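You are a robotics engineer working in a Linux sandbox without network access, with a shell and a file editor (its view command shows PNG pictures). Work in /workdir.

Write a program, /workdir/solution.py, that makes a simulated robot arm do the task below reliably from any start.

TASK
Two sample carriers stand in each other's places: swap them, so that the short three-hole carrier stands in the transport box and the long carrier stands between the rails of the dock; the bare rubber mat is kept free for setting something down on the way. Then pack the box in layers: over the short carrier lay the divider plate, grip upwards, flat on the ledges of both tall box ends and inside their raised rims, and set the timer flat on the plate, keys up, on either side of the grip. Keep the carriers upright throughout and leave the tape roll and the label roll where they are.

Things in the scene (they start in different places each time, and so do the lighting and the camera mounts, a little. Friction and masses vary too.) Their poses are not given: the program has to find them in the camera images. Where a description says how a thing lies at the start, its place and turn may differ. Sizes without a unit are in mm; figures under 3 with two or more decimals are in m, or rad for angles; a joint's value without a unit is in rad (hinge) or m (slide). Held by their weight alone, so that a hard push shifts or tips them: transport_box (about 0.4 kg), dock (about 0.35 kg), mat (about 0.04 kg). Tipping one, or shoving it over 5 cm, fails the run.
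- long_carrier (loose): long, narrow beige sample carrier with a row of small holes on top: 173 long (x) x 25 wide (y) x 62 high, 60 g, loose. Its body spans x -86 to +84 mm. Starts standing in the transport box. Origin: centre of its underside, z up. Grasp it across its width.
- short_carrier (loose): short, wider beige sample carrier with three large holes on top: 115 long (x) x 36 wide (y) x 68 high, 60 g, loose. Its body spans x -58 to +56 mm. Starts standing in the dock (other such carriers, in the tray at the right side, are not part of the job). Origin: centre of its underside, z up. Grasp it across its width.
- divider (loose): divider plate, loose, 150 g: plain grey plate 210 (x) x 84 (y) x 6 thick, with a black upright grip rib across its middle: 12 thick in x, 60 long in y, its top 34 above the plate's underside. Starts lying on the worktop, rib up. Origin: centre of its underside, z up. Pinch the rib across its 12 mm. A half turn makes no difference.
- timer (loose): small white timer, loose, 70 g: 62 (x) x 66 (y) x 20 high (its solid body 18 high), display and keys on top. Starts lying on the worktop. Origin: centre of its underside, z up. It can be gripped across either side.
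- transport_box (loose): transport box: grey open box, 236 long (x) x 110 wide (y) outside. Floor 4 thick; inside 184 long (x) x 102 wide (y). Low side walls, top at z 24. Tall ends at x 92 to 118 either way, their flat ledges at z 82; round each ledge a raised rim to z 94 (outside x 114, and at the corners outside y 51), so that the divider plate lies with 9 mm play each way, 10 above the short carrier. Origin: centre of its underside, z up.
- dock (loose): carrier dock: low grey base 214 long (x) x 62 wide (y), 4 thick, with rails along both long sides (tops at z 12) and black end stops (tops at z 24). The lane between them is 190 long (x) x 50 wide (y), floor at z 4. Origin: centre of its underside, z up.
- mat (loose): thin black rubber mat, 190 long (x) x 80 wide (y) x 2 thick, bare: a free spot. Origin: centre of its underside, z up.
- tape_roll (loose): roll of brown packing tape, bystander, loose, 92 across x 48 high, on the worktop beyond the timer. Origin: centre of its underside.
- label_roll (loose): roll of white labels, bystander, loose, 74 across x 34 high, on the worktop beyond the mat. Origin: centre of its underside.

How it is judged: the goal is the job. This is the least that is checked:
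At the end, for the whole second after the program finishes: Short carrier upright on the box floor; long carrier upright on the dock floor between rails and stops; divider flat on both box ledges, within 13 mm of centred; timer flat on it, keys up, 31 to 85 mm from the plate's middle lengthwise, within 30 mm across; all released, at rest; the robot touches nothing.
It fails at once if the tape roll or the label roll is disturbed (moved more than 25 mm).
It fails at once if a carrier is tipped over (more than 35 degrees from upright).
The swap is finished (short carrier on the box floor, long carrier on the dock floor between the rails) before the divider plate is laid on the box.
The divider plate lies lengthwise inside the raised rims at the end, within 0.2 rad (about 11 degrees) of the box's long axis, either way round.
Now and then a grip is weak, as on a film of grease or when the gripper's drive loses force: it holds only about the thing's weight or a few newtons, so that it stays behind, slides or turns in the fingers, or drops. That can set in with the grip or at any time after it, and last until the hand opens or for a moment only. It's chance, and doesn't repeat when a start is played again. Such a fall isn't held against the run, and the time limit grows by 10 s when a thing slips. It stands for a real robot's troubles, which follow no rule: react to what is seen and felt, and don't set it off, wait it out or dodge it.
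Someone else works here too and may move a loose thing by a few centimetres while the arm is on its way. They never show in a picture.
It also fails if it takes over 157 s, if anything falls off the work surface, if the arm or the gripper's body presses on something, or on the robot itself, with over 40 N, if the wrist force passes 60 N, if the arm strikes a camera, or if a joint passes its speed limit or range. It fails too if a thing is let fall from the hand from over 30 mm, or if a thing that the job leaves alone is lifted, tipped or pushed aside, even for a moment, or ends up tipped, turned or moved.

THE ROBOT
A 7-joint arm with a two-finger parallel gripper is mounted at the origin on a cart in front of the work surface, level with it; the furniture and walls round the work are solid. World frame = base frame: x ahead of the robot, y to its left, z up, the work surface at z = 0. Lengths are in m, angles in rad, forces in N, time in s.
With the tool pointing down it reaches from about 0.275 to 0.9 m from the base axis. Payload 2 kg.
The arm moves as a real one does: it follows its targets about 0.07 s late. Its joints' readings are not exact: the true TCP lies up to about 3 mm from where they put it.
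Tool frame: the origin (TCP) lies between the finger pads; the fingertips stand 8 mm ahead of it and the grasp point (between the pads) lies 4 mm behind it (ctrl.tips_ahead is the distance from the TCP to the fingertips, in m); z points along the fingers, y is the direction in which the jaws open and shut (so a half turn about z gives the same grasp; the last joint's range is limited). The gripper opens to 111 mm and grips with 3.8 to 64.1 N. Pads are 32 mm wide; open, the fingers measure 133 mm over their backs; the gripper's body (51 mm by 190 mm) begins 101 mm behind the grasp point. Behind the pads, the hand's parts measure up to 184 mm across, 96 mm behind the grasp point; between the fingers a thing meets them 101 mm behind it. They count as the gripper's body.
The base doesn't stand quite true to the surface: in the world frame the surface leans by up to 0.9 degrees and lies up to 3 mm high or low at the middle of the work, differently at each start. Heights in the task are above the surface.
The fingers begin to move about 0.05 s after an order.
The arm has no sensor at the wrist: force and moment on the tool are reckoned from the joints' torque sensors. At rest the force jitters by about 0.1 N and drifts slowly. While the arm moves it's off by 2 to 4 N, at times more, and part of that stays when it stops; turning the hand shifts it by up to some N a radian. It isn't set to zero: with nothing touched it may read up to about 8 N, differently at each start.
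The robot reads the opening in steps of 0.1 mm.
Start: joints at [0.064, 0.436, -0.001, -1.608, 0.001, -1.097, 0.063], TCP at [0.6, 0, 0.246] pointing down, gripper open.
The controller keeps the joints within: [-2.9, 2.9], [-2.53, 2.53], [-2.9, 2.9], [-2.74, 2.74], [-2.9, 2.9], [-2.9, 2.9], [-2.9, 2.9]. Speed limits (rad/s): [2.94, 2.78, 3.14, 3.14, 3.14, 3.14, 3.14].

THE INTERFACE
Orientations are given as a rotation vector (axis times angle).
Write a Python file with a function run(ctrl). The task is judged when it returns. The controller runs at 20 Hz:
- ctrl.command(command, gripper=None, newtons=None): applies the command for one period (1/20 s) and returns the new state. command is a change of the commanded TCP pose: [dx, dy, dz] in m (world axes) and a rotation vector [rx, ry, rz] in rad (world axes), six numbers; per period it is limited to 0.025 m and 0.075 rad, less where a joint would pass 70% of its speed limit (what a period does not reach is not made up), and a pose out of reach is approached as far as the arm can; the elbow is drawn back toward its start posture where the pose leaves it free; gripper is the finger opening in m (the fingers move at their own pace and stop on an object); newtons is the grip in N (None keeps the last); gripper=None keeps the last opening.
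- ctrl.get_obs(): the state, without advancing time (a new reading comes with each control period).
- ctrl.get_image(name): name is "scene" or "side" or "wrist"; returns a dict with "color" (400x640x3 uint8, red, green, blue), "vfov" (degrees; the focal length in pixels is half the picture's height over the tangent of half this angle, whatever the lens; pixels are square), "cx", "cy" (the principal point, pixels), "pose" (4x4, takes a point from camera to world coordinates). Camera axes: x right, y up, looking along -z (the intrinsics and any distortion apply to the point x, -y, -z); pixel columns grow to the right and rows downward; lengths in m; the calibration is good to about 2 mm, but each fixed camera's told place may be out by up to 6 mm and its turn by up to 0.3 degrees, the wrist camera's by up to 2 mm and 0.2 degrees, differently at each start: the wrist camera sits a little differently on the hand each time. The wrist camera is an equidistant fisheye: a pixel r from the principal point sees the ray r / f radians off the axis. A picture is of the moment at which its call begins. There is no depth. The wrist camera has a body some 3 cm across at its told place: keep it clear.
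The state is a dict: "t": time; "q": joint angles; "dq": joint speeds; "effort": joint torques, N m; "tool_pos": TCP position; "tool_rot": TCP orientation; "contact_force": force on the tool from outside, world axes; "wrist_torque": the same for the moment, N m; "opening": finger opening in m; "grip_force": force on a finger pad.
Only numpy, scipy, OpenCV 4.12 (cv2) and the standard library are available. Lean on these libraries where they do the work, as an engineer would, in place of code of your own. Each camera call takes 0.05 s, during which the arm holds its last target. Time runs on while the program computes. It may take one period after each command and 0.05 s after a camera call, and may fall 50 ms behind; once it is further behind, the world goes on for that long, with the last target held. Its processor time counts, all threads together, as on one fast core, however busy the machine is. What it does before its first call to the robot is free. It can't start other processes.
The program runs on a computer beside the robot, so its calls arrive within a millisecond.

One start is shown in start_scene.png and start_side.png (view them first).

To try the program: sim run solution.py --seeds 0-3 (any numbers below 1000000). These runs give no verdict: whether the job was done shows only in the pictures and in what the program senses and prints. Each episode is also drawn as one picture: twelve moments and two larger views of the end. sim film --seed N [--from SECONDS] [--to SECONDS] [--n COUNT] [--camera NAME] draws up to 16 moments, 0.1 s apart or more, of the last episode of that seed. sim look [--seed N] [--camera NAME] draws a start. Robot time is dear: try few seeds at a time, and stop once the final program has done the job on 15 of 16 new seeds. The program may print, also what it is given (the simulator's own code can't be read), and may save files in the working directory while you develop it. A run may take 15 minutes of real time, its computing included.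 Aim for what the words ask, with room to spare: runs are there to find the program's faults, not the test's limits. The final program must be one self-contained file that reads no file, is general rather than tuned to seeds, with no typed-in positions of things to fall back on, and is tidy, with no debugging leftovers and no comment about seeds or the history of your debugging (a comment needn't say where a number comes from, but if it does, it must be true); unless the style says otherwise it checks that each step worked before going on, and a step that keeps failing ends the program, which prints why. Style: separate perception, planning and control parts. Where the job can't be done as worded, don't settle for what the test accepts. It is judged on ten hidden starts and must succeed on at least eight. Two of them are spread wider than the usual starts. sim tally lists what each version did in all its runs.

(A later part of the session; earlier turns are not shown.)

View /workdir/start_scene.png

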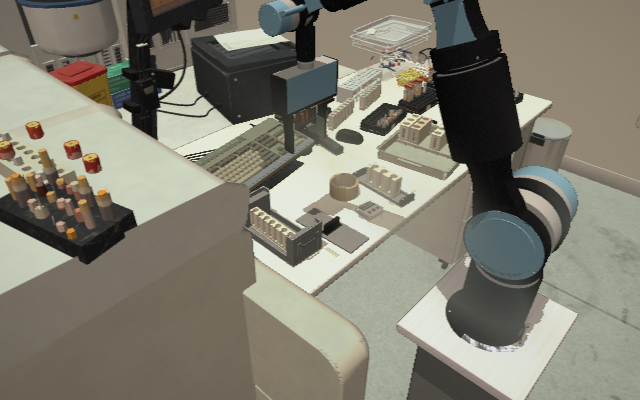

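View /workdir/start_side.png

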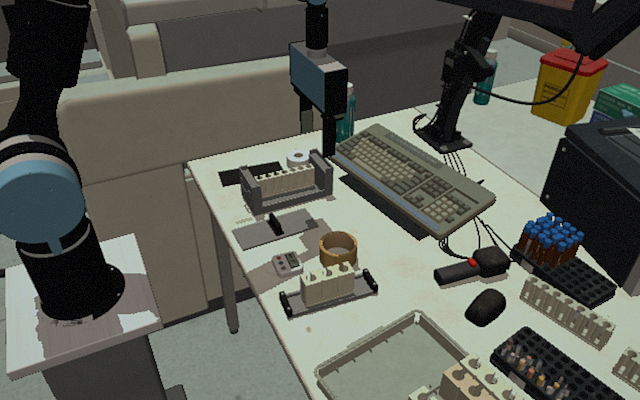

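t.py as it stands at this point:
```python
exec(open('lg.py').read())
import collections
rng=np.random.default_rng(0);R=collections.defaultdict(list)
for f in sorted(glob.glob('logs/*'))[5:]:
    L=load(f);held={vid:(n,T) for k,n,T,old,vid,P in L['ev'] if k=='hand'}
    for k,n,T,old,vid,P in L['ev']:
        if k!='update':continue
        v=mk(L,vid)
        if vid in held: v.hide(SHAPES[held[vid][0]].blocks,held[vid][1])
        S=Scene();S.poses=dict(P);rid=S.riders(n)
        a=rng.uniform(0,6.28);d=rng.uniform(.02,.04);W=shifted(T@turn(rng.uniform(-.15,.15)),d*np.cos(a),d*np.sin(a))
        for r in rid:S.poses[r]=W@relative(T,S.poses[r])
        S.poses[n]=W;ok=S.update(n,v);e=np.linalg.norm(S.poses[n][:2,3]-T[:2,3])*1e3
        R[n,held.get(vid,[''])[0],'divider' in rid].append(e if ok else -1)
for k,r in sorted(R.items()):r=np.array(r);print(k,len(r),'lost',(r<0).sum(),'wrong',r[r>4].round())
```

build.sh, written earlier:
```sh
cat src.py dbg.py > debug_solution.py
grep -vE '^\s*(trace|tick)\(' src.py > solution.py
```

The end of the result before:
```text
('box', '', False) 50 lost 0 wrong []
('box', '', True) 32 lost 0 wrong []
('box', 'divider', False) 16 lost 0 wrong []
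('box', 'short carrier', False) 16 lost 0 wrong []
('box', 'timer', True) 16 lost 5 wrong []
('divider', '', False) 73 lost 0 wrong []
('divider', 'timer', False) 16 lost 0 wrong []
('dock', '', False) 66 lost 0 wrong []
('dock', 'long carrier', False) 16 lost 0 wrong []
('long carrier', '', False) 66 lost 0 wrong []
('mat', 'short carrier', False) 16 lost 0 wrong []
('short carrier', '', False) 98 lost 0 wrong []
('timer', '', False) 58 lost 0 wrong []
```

```bash
cd /workdir; grep -nE "trace|tick|seed|open\(" solution.py; sim run solution.py --seeds 2000-2007 > out1.txt; grep -vE -- '->|printed|drawn' out1.txt | sed 's/(forces.*limit)//'
```

```text
seed 2000: ran (80.53 s, 2.12 s of it while the program computed)
  peaks : {'wrist_N': 14.84, 'joint_speed': 0.27}; upsets: ['divider was moved 18 mm at 5.8 s']
    [ 79.2 s] done
seed 2001: ran (76.35 s, 1.95 s of it while the program computed)
  peaks : {'wrist_N': 20.15, 'joint_speed': 0.34}
    [ 75.0 s] done
seed 2002: ran (77.54 s, 1.89 s of it while the program computed)
  peaks : {'wrist_N': 19.14, 'joint_speed': 0.37}
    [ 76.2 s] done
seed 2003: ran (78.26 s, 3.01 s of it while the program computed)
  peaks : {'wrist_N': 21.09, 'joint_speed': 0.4}
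    [ 76.9 s] done
seed 2004: ran (81.38 s, 2.83 s of it while the program computed)
  peaks : {'wrist_N': 15.29, 'joint_speed': 0.32}; upsets: ['divider was moved 35 mm at 18.4 s']
    [ 80.0 s] done
seed 2005: ran (94.49 s, 3.19 s of it while the program computed)
  peaks : {'wrist_N': 18.04, 'joint_speed': 0.29}; upsets: ['divider was moved 27 mm at 24.8 s']
    [ 17.3 s] short carrier: the grip did not hold, so it was put back
    [ 46.4 s] short carrier: it slipped out of the fingers
    [ 93.1 s] done
seed 2006: ran (78.1 s, 1.85 s of it while the program computed)
  peaks : {'wrist_N': 17.04, 'joint_speed': 0.29}; upsets: ['divider was moved 24 mm at 9.0 s']
    [ 76.8 s] done
seed 2007: ran (73.82 s, 1.97 s of it while the program computed)
  peaks : {'wrist_N': 20.8, 'joint_speed': 0.37}; upsets: ['divider was moved 34 mm at 42.7 s']
    [ 72.5 s] done
8 run
```

```bash
cd /workdir; sim run solution.py --seeds 2008-2015 > out2.txt; grep -vE -- '->|printed|drawn' out2.txt | sed 's/(forces.*limit)//'; grep -A14 '^seed 2005: ' out1.txt; python3 -c "
import cv2,glob,numpy as np
for k,r in enumerate((range(2000,2008),range(2008,2016))):
    I=[]
    for s in r:
        a=cv2.imread(glob.glob(f'pics/film_*_{s}.png')[0])[675:]
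        b=np.hstack([cv2.resize(a[60:360,60:600],None,fx=1.1,fy=1.1),cv2.resize(a[100:400,730:1080],None,fx=1.1,fy=1.1)]);cv2.putText(b,str(s),(5,22),0,.8,(0,255,255),2);I.append(b)
    cv2.imwrite(f'e{k}.png',np.vstack([np.hstack(I[i:i+2]) for i in (0,2,4,6)]))"
```

View /workdir/e0.png

View /workdir/e1.png

```text
seed 2008: ran (78.14 s, 2.19 s of it while the program computed)
  peaks : {'wrist_N': 18.12, 'joint_speed': 0.25}
    [ 76.8 s] done
seed 2009: ran (83.33 s, 2.08 s of it while the program computed)
  peaks : {'wrist_N': 19.66, 'joint_speed': 0.3}; upsets: ['divider was moved 31 mm at 20.9 s']
    [ 24.6 s] long carrier: it slipped out of the fingers
    [ 82.0 s] done
seed 2010: ran (84.47 s, 2.72 s of it while the program computed)
  peaks : {'wrist_N': 17.48, 'joint_speed': 0.41}
    [ 17.7 s] short carrier: the grip did not hold, so it was put back
    [ 83.1 s] done
seed 2011: ran (75.38 s, 1.77 s of it while the program computed)
  peaks : {'wrist_N': 19.37, 'joint_speed': 0.31}; upsets: ['divider was moved 30 mm at 10.3 s']
    [ 74.0 s] done
seed 2012: ran (76.22 s, 2.17 s of it while the program computed)
  peaks : {'wrist_N': 16.66, 'joint_speed': 0.3}
    [ 74.9 s] done
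seed 2013: ran (76.93 s, 2.08 s of it while the program computed)
  peaks : {'wrist_N': 17.78, 'joint_speed': 0.4}; upsets: ['divider was moved 24 mm at 10.9 s']
    [ 75.6 s] done
seed 2014: ran (79.28 s, 2.33 s of it while the program computed)
  peaks : {'wrist_N': 13.1, 'joint_speed': 0.39}; upsets: ['divider was moved 28 mm at 9.7 s']
    [ 77.9 s] done
seed 2015: ran (79.78 s, 1.88 s of it while the program computed)
  peaks : {'wrist_N': 13.78, 'joint_speed': 0.36}; upsets: ['divider was moved 31 mm at 9.5 s']
    [ 78.4 s] done
8 run
seed 2005: ran (94.49 s, 3.19 s of it while the program computed)
  peaks (forces smoothed over 0.04 s; joint_speed as a share of its limit): {'wrist_N': 18.04, 'joint_speed': 0.29}; upsets: ['divider was moved 27 mm at 24.8 s']
  printed:
    [  6.7 s] short carrier -> mat
    [ 17.3 s] short carrier: the grip did not hold, so it was put back
    [ 20.0 s] short carrier -> mat
    [ 29.6 s] long carrier -> dock
    [ 41.7 s] short carrier -> box
    [ 46.4 s] short carrier: it slipped out of the fingers
    [ 49.3 s] short carrier -> box
    [ 61.5 s] divider -> box
    [ 77.5 s] timer -> divider
    [ 93.1 s] done
seed 2006: ran (78.1 s, 1.85 s of it while the program computed)
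  peaks (forces smoothed over 0.04 s; joint_speed as a share of its limit): {'wrist_N': 17.04, 'joint_speed': 0.29}; upsets: ['divider was moved 24 mm at 9.0 s']
```

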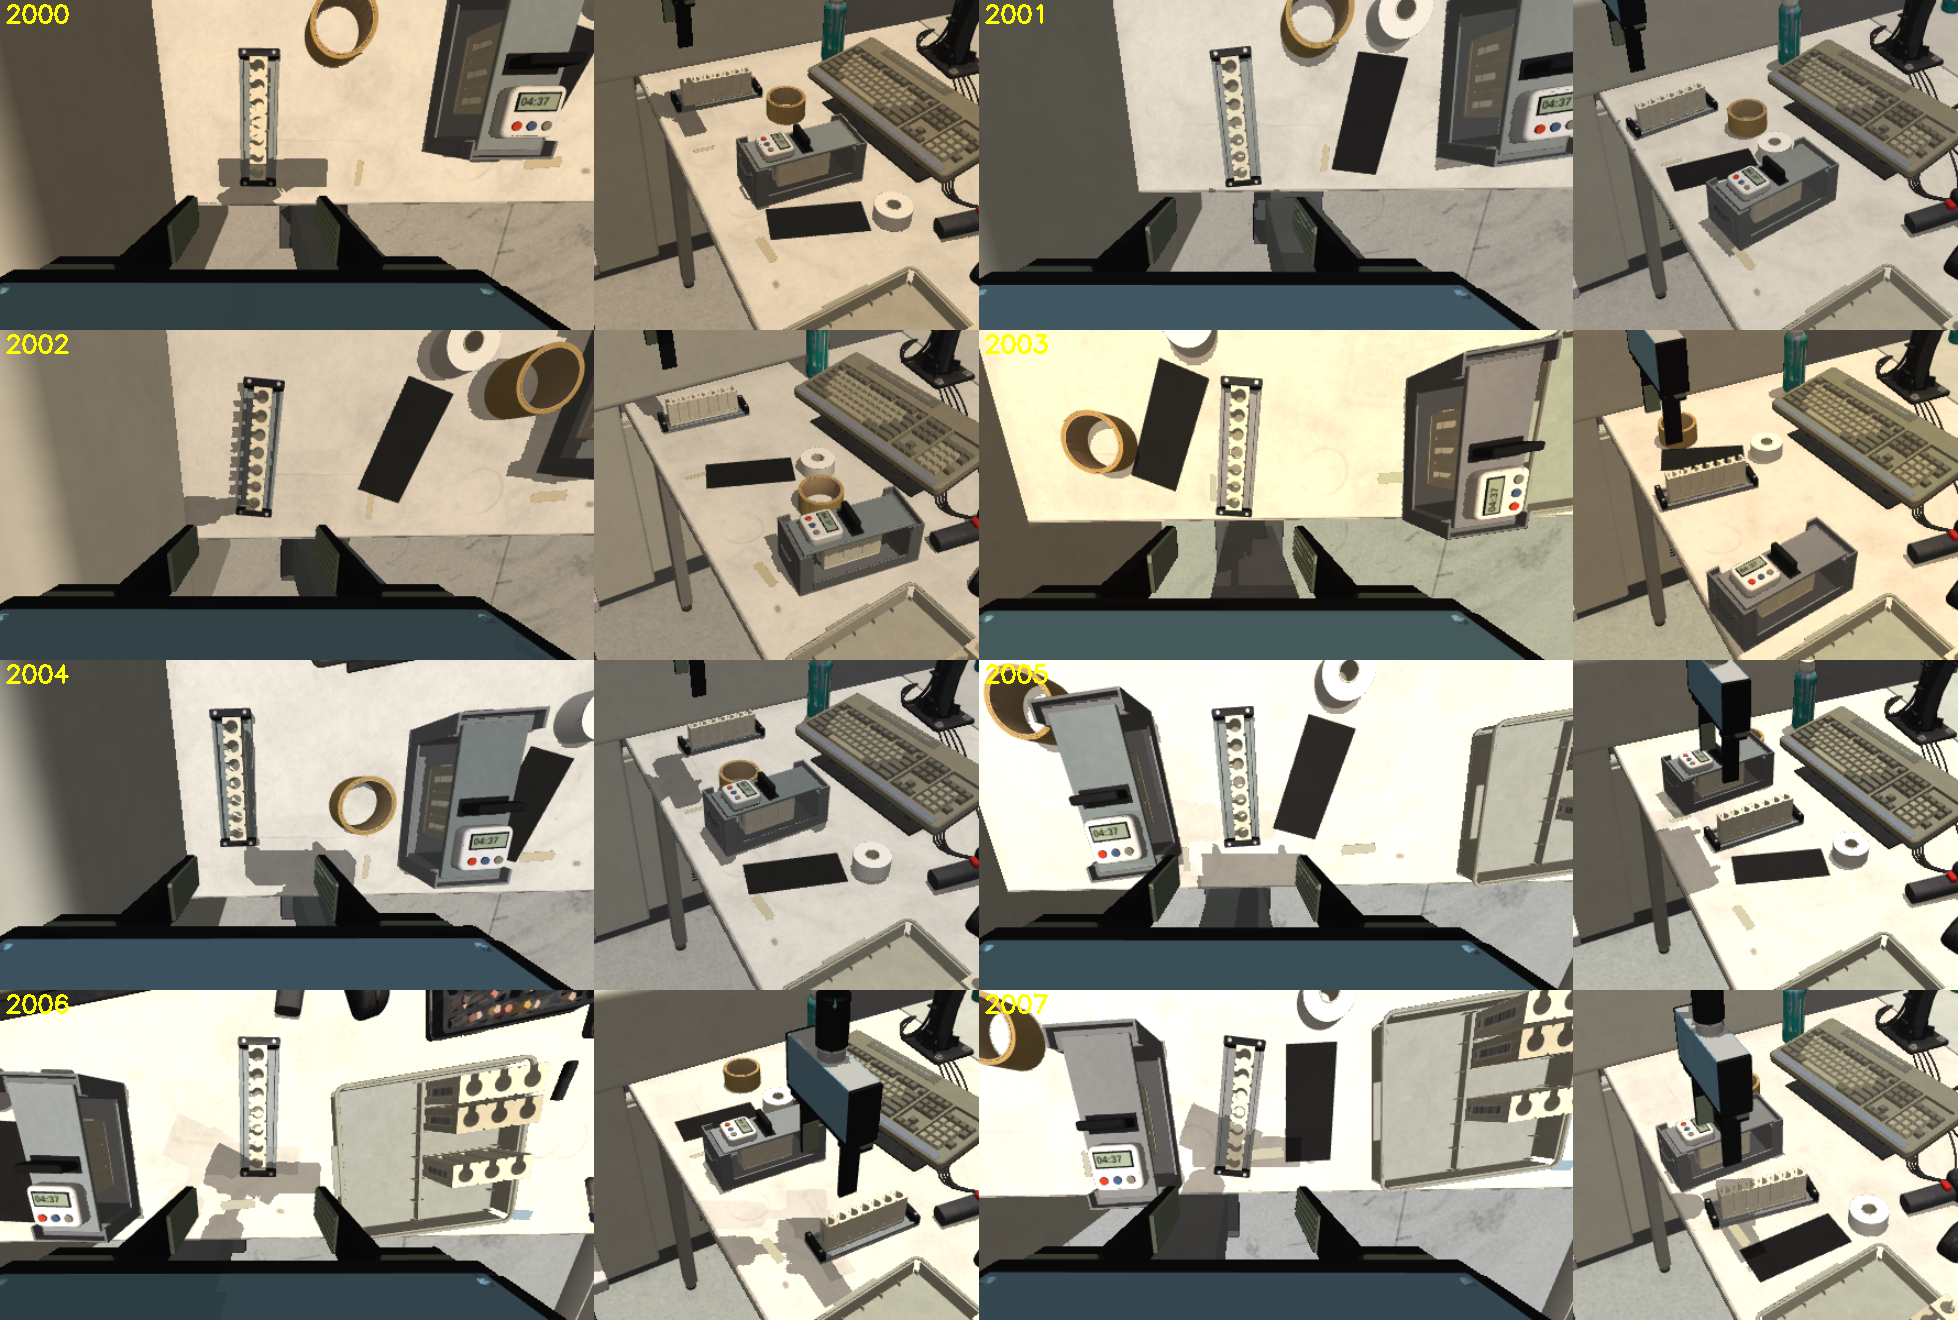

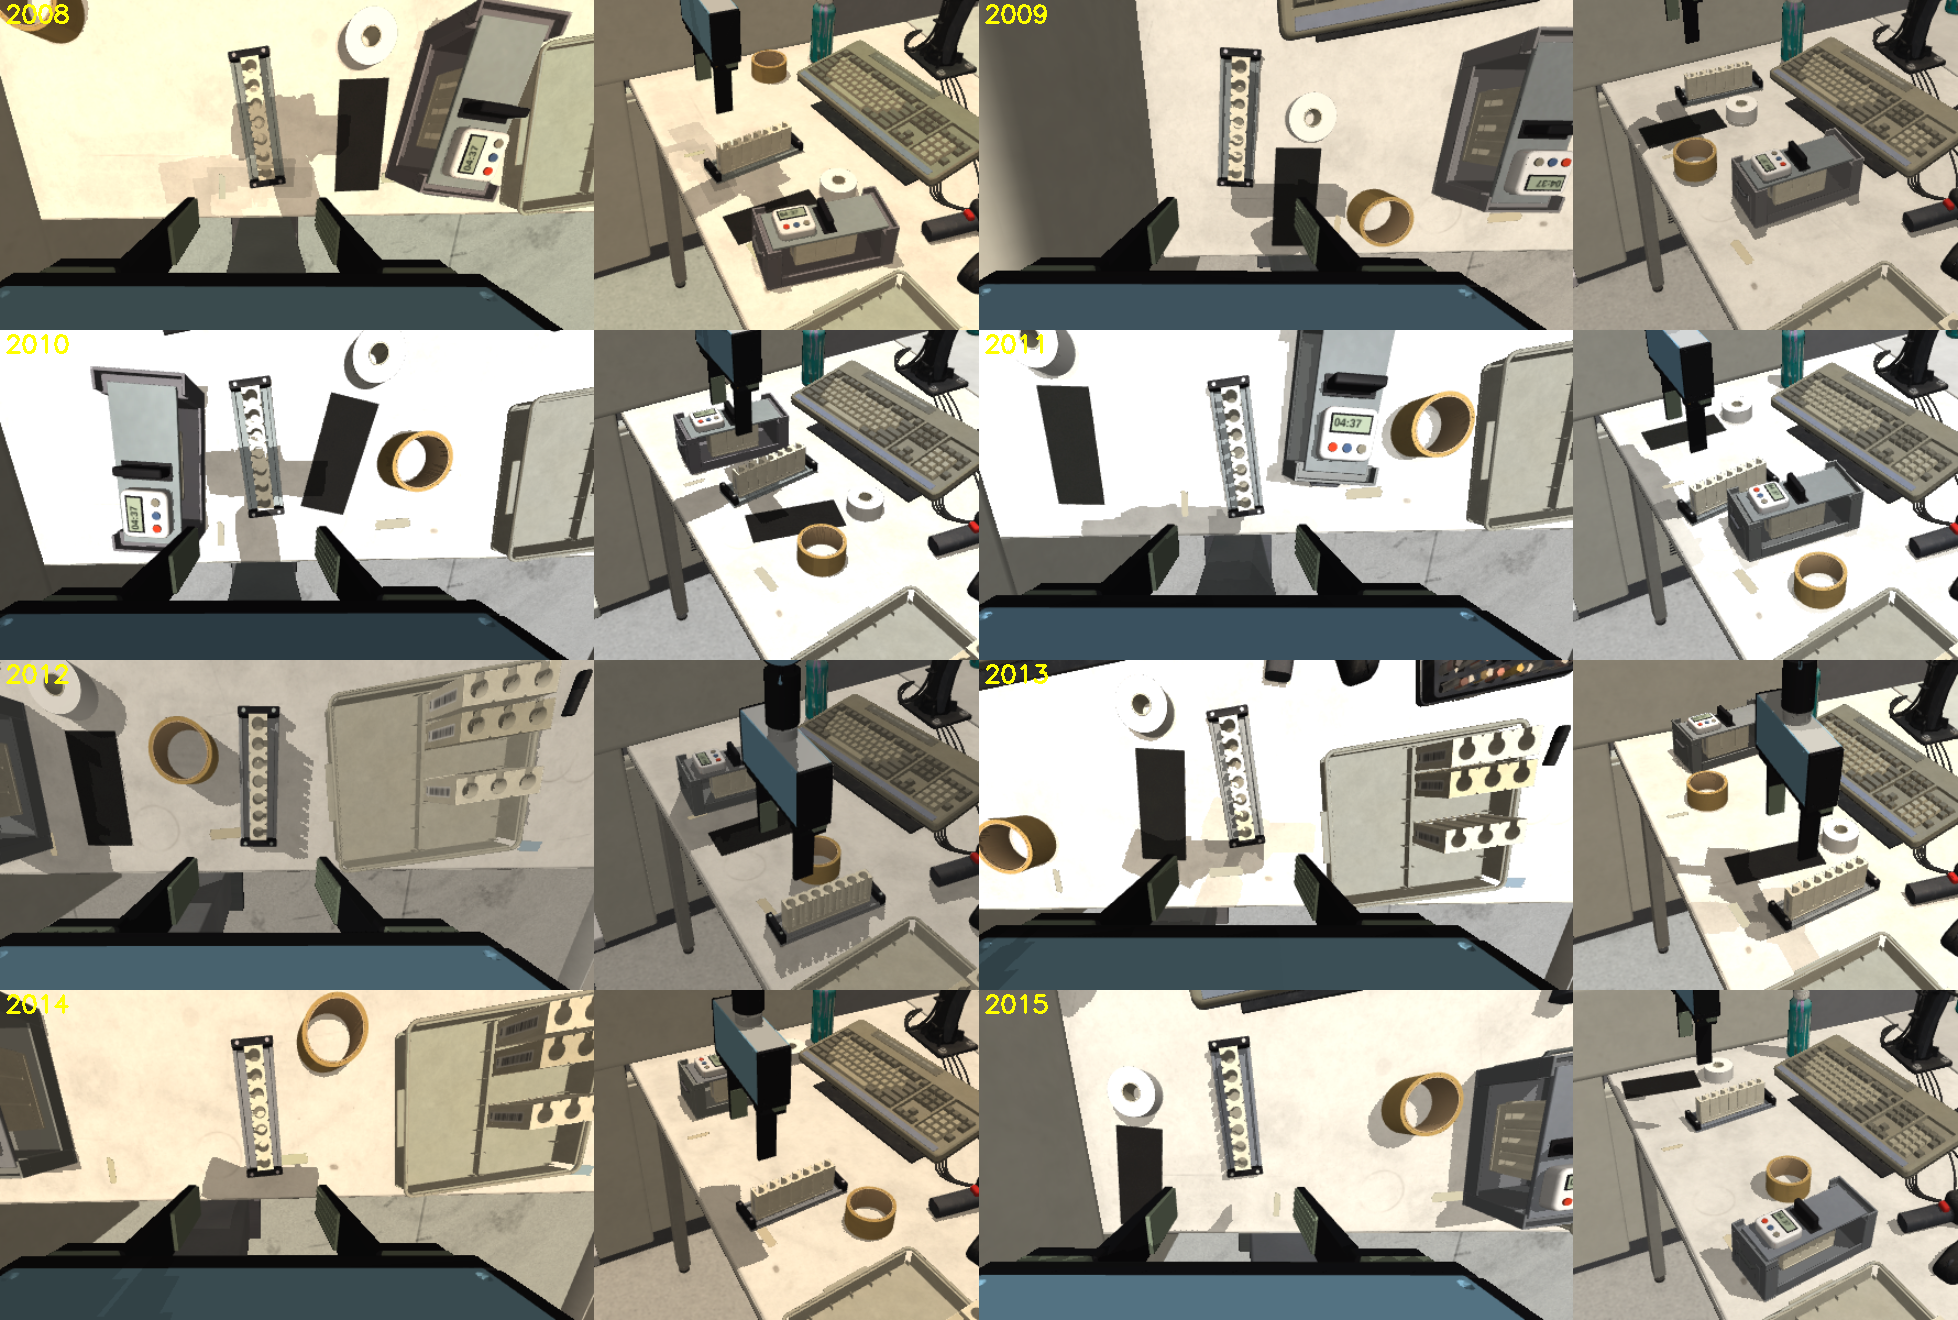

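```bash
cd /workdir; sim tally; mkdir -p dev; mv part1.py part2.py src.py dbg.py debug_solution.py build.sh ed.py lg.py dev.py t.py tp.py probe.py summ.py out*.txt m*.png e?.png data old logs dev/; rm -rf __pycache__; ls; wc -l solution.py; grep -nE "^(import|from)" solution.py
```

```text
version 1, probe.py: 1 runs, on seeds 0; peak wrist force 0 N, highest fall 0 mm, largest shift of a thing to be left alone 0 mm
version 2, probe.py: 7 runs, on seeds 0,2-7; peak wrist force 3 N, highest fall 0 mm, largest shift of a thing to be left alone 0 mm
version 3, probe.py: 9 runs, on seeds 0,2-9; peak wrist force 30 N, highest fall 0 mm, largest shift of a thing to be left alone 0 mm
version 4, debug_solution.py: 1 runs, on seeds 0; peak wrist force 50 N, highest fall 0 mm, largest shift of a thing to be left alone 2 mm
version 5, debug_solution.py: 4 runs, on seeds 0-3; peak wrist force 21 N, highest fall 0 mm, largest shift of a thing to be left alone 2 mm
version 6, debug_solution.py: 8 runs, on seeds 4-11; peak wrist force 21 N, highest fall 0 mm, largest shift of a thing to be left alone 0 mm
version 7, debug_solution.py: 8 runs, on seeds 100-107; peak wrist force 32 N, highest fall 54 mm, largest shift of a thing to be left alone 0 mm
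version 8, solution.py as it stands: 16 runs, on seeds 2000-2015; peak wrist force 21 N, highest fall 0 mm, largest shift of a thing to be left alone 0 mm
dev
pics
solution.py
start_scene.png
start_side.png
1017 solution.py
7:import itertools
8:from dataclasses import dataclass
10:import cv2
11:import numpy as np
12:from scipy import ndimage
13:from scipy.spatial.transform import Rotation
```

```bash
cd /workdir/dev; cp ../solution.py .; cat > t.py <<'E'
exec(open('lg.py').read())
for f,t in (('19547_2017',55.1),('19533_2016',62.6),('19664_2083',13.3)):
    T=np.array(load(f'logs/{f}.pkl')['ticks']);w=T[(T[:,0]>t-1.3)&(T[:,0]<t+.03)][::-2][::-1]
    print(f,[(round(r[3]*1e3),round(r[10]*1e3,1),round(r[11],1)) for r in w.tolist()])
for f in sorted(glob.glob('logs/*'))[:5]:
    L=load(f);S=Scene();S.survey([mk(L,i) for i in range(4)]);print(f)
    for n in ROLLS+('mat',):
        r=[]
        for i in range(4,len(L['views'])):
            v=mk(L,i)
            if np.linalg.norm(v.camera[:2,3]-S.poses[n][:2,3])<.2:
                m=fit(SHAPES[n],S.poses[n],[v])
                if m.score>.55:r.append((i,*((m.T-S.poses[n])[:2,3]*1e3).round(1).tolist()))
        print('  ',n,r)
E
python3 t.py; rm solution.py
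```

```text
19547_2017 [(17, 31.7, 0.0), (18, 12.0, 15.0), (18, 12.0, 15.0), (18, 12.0, 15.0), (19, 12.0, 15.0), (24, 12.0, 15.0), (35, 12.0, 15.0), (52, 12.0, 15.0), (71, 12.0, 15.0), (91, 12.0, 15.0), (110, 12.0, 15.0), (125, 12.0, 15.0), (135, 11.8, 15.0)]
19533_2016 [(4, 92.0, 11.1), (4, 92.0, 2.4), (4, 92.0, 1.4), (5, 92.0, 0.0), (6, 92.0, 0.0), (7, 92.0, 0.0), (7, 74.1, 0.0), (7, 65.9, 15.0), (7, 65.9, 15.0), (7, 66.0, 3.6), (10, 66.0, 3.5), (16, 66.0, 3.5), (28, 36.1, 0.0)]
19664_2083 [(65, 62.0, 0.0), (59, 62.0, 0.0), (55, 62.0, 0.0), (53, 62.0, 0.0), (53, 62.0, 0.0), (53, 62.0, 0.0), (53, 44.0, 0.0), (53, 36.0, 15.0), (53, 36.0, 15.0), (53, 36.0, 2.5), (56, 36.0, 2.2), (65, 36.0, 2.2), (81, 35.9, 2.2)]
logs/18678_1523.pkl
   tape roll [(14, -1.1, -2.5), (15, -1.2, -3.1), (16, -1.2, -2.4), (22, -1.2, -2.4), (23, -1.2, -2.5), (27, -1.1, -0.7), (28, -1.3, -0.7), (29, -2.7, -0.1), (30, -3.6, -0.9), (31, -2.5, 0.1), (32, -0.6, -2.1), (33, -0.8, -2.3), (34, -0.5, -2.1), (35, -0.8, -2.3), (36, -0.5, -2.1)]
   label roll [(12, 0.5, -3.3), (13, 0.3, -2.9), (14, -0.7, -2.1), (15, -0.5, -2.3), (16, -0.8, -2.1), (19, 0.3, -2.9), (20, 0.5, -3.4), (21, 0.3, -2.8), (22, -0.8, -2.0), (23, -0.8, -2.1), (32, -0.1, -1.8), (33, -0.4, -1.9), (34, -0.1, -1.7), (35, -0.3, -1.9), (36, -0.1, -1.7)]
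   mat [(8, 1.5, -1.1), (12, 0.3, -2.7), (13, 0.2, -2.4), (14, -1.0, -2.7), (15, -1.0, -3.5), (16, -1.1, -3.0), (19, 0.2, -2.3), (20, 0.2, -2.9), (21, 0.3, -2.2), (24, 0.9, -1.7), (25, 0.7, -2.4), (26, 0.3, -2.3), (32, -1.5, -3.0), (33, -1.5, -3.1), (34, -1.4, -2.9), (35, -1.5, -3.0), (36, -1.4, -2.9)]
logs/18904_1631.pkl
   tape roll [(9, -1.2, -2.5), (10, -1.3, -3.1), (11, -1.2, -2.4), (17, -1.3, -2.4), (18, -1.2, -2.6), (22, -1.0, -1.0), (23, -1.4, -0.7), (24, -2.8, -0.1), (25, -3.6, -0.8), (26, -2.8, -0.0), (27, -0.7, -2.2), (28, -0.5, -2.1)]
   label roll [(7, 0.4, -3.4), (8, 0.2, -2.9), (9, -0.7, -2.1), (10, -0.6, -2.3), (11, -0.8, -2.1), (14, 0.3, -2.8), (15, 0.5, -3.5), (16, 0.2, -2.8), (17, -0.9, -2.1), (18, -0.9, -2.2), (27, -0.2, -1.9), (28, -0.1, -1.7)]
   mat [(7, 0.4, -2.7), (8, 0.2, -2.4), (9, -1.0, -2.7), (10, -1.0, -3.6), (11, -1.2, -2.9), (14, 0.1, -2.2), (15, 0.3, -2.9), (16, 0.1, -2.0), (19, 0.8, -1.7), (20, 0.7, -2.4), (21, 0.2, -2.4), (27, -1.6, -3.1), (28, -1.5, -2.9)]
logs/18911_1635.pkl
   tape roll [(4, -0.7, -2.5), (5, -0.7, -2.6), (6, -0.8, -2.6), (9, 1.9, -2.9), (10, 2.1, -3.5), (11, 1.9, -2.8), (12, -0.8, -2.3), (13, -0.9, -2.4), (17, 1.8, -2.9), (18, 1.9, -2.9), (24, 0.7, -0.6), (25, 1.0, -1.1), (26, 1.1, -0.6), (27, 2.3, -1.9), (28, 2.2, -2.3), (29, 0.1, -1.0)]
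   label roll [(4, -0.8, -3.4), (5, -0.8, -4.2), (6, -0.8, -4.1), (7, -2.0, -2.2), (8, -2.0, -1.6), (12, -0.8, -3.5), (13, -0.8, -3.5), (14, -2.0, -1.7), (15, -2.0, -2.2), (16, -2.0, -1.6), (29, 0.1, -2.1)]
   mat [(7, -1.7, -1.8), (8, -2.2, -1.9), (14, -2.2, -1.9), (15, -2.2, -2.3), (16, -2.3, -1.7), (19, -2.4, -1.5), (20, -3.1, -1.9), (21, -2.7, -1.7)]
logs/18917_1633.pkl
   tape roll [(4, -0.9, -0.8), (5, -0.9, -1.0), (6, -0.9, -0.8), (12, -0.9, -0.8), (13, -0.9, -0.9), (17, 1.1, -1.7), (18, 1.2, -1.8), (25, 0.5, -1.2), (26, 0.4, -1.8), (27, 0.4, -1.3), (30, -0.1, -0.4)]
   label roll [(7, 1.7, -1.3), (8, 1.7, -1.4), (9, 1.8, -0.9), (10, 1.9, -1.7), (11, 1.8, -0.6), (14, 1.7, -1.3), (15, 1.9, -1.6), (16, 1.7, -1.3), (17, 1.7, -0.6), (18, 1.8, -0.6), (23, 4.0, 0.1), (24, 3.9, 0.0)]
   mat [(7, 1.1, -0.9), (8, 1.2, -1.0), (9, 1.0, -0.8), (10, 1.3, -1.0), (11, 1.1, -0.8), (14, 1.2, -1.0), (15, 1.5, -1.3), (16, 1.2, -0.8), (17, 1.0, -0.9), (18, 1.0, -0.9), (23, 2.6, -0.3), (24, 2.8, 0.1), (28, 1.1, -0.5), (29, 1.1, -0.4)]
logs/18921_1630.pkl
   tape roll [(7, -2.6, -0.9), (8, -2.6, -1.3), (9, 0.1, -2.9), (10, 0.3, -3.6), (11, 0.1, -2.8), (17, -0.1, -2.9), (18, 0.0, -2.9), (22, 0.6, -2.6), (23, 1.1, -3.2), (24, -0.6, -2.4), (25, -0.5, -2.9), (26, -0.6, -2.4), (27, 0.2, -2.3), (28, 0.3, -2.0)]
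   label roll [(7, -2.5, -1.3), (8, -2.5, -1.5), (14, -2.7, -1.4), (15, -2.5, -1.8), (16, -2.6, -1.3), (24, -0.3, -2.8), (25, -1.1, -3.8), (26, -0.4, -2.8)]
   mat [(7, -2.0, -1.6), (8, -2.3, -1.7), (14, -2.3, -1.8), (15, -2.3, -2.1), (16, -2.0, -1.6), (24, -0.4, -2.2), (25, -0.9, -2.7), (26, -0.5, -2.2)]
```

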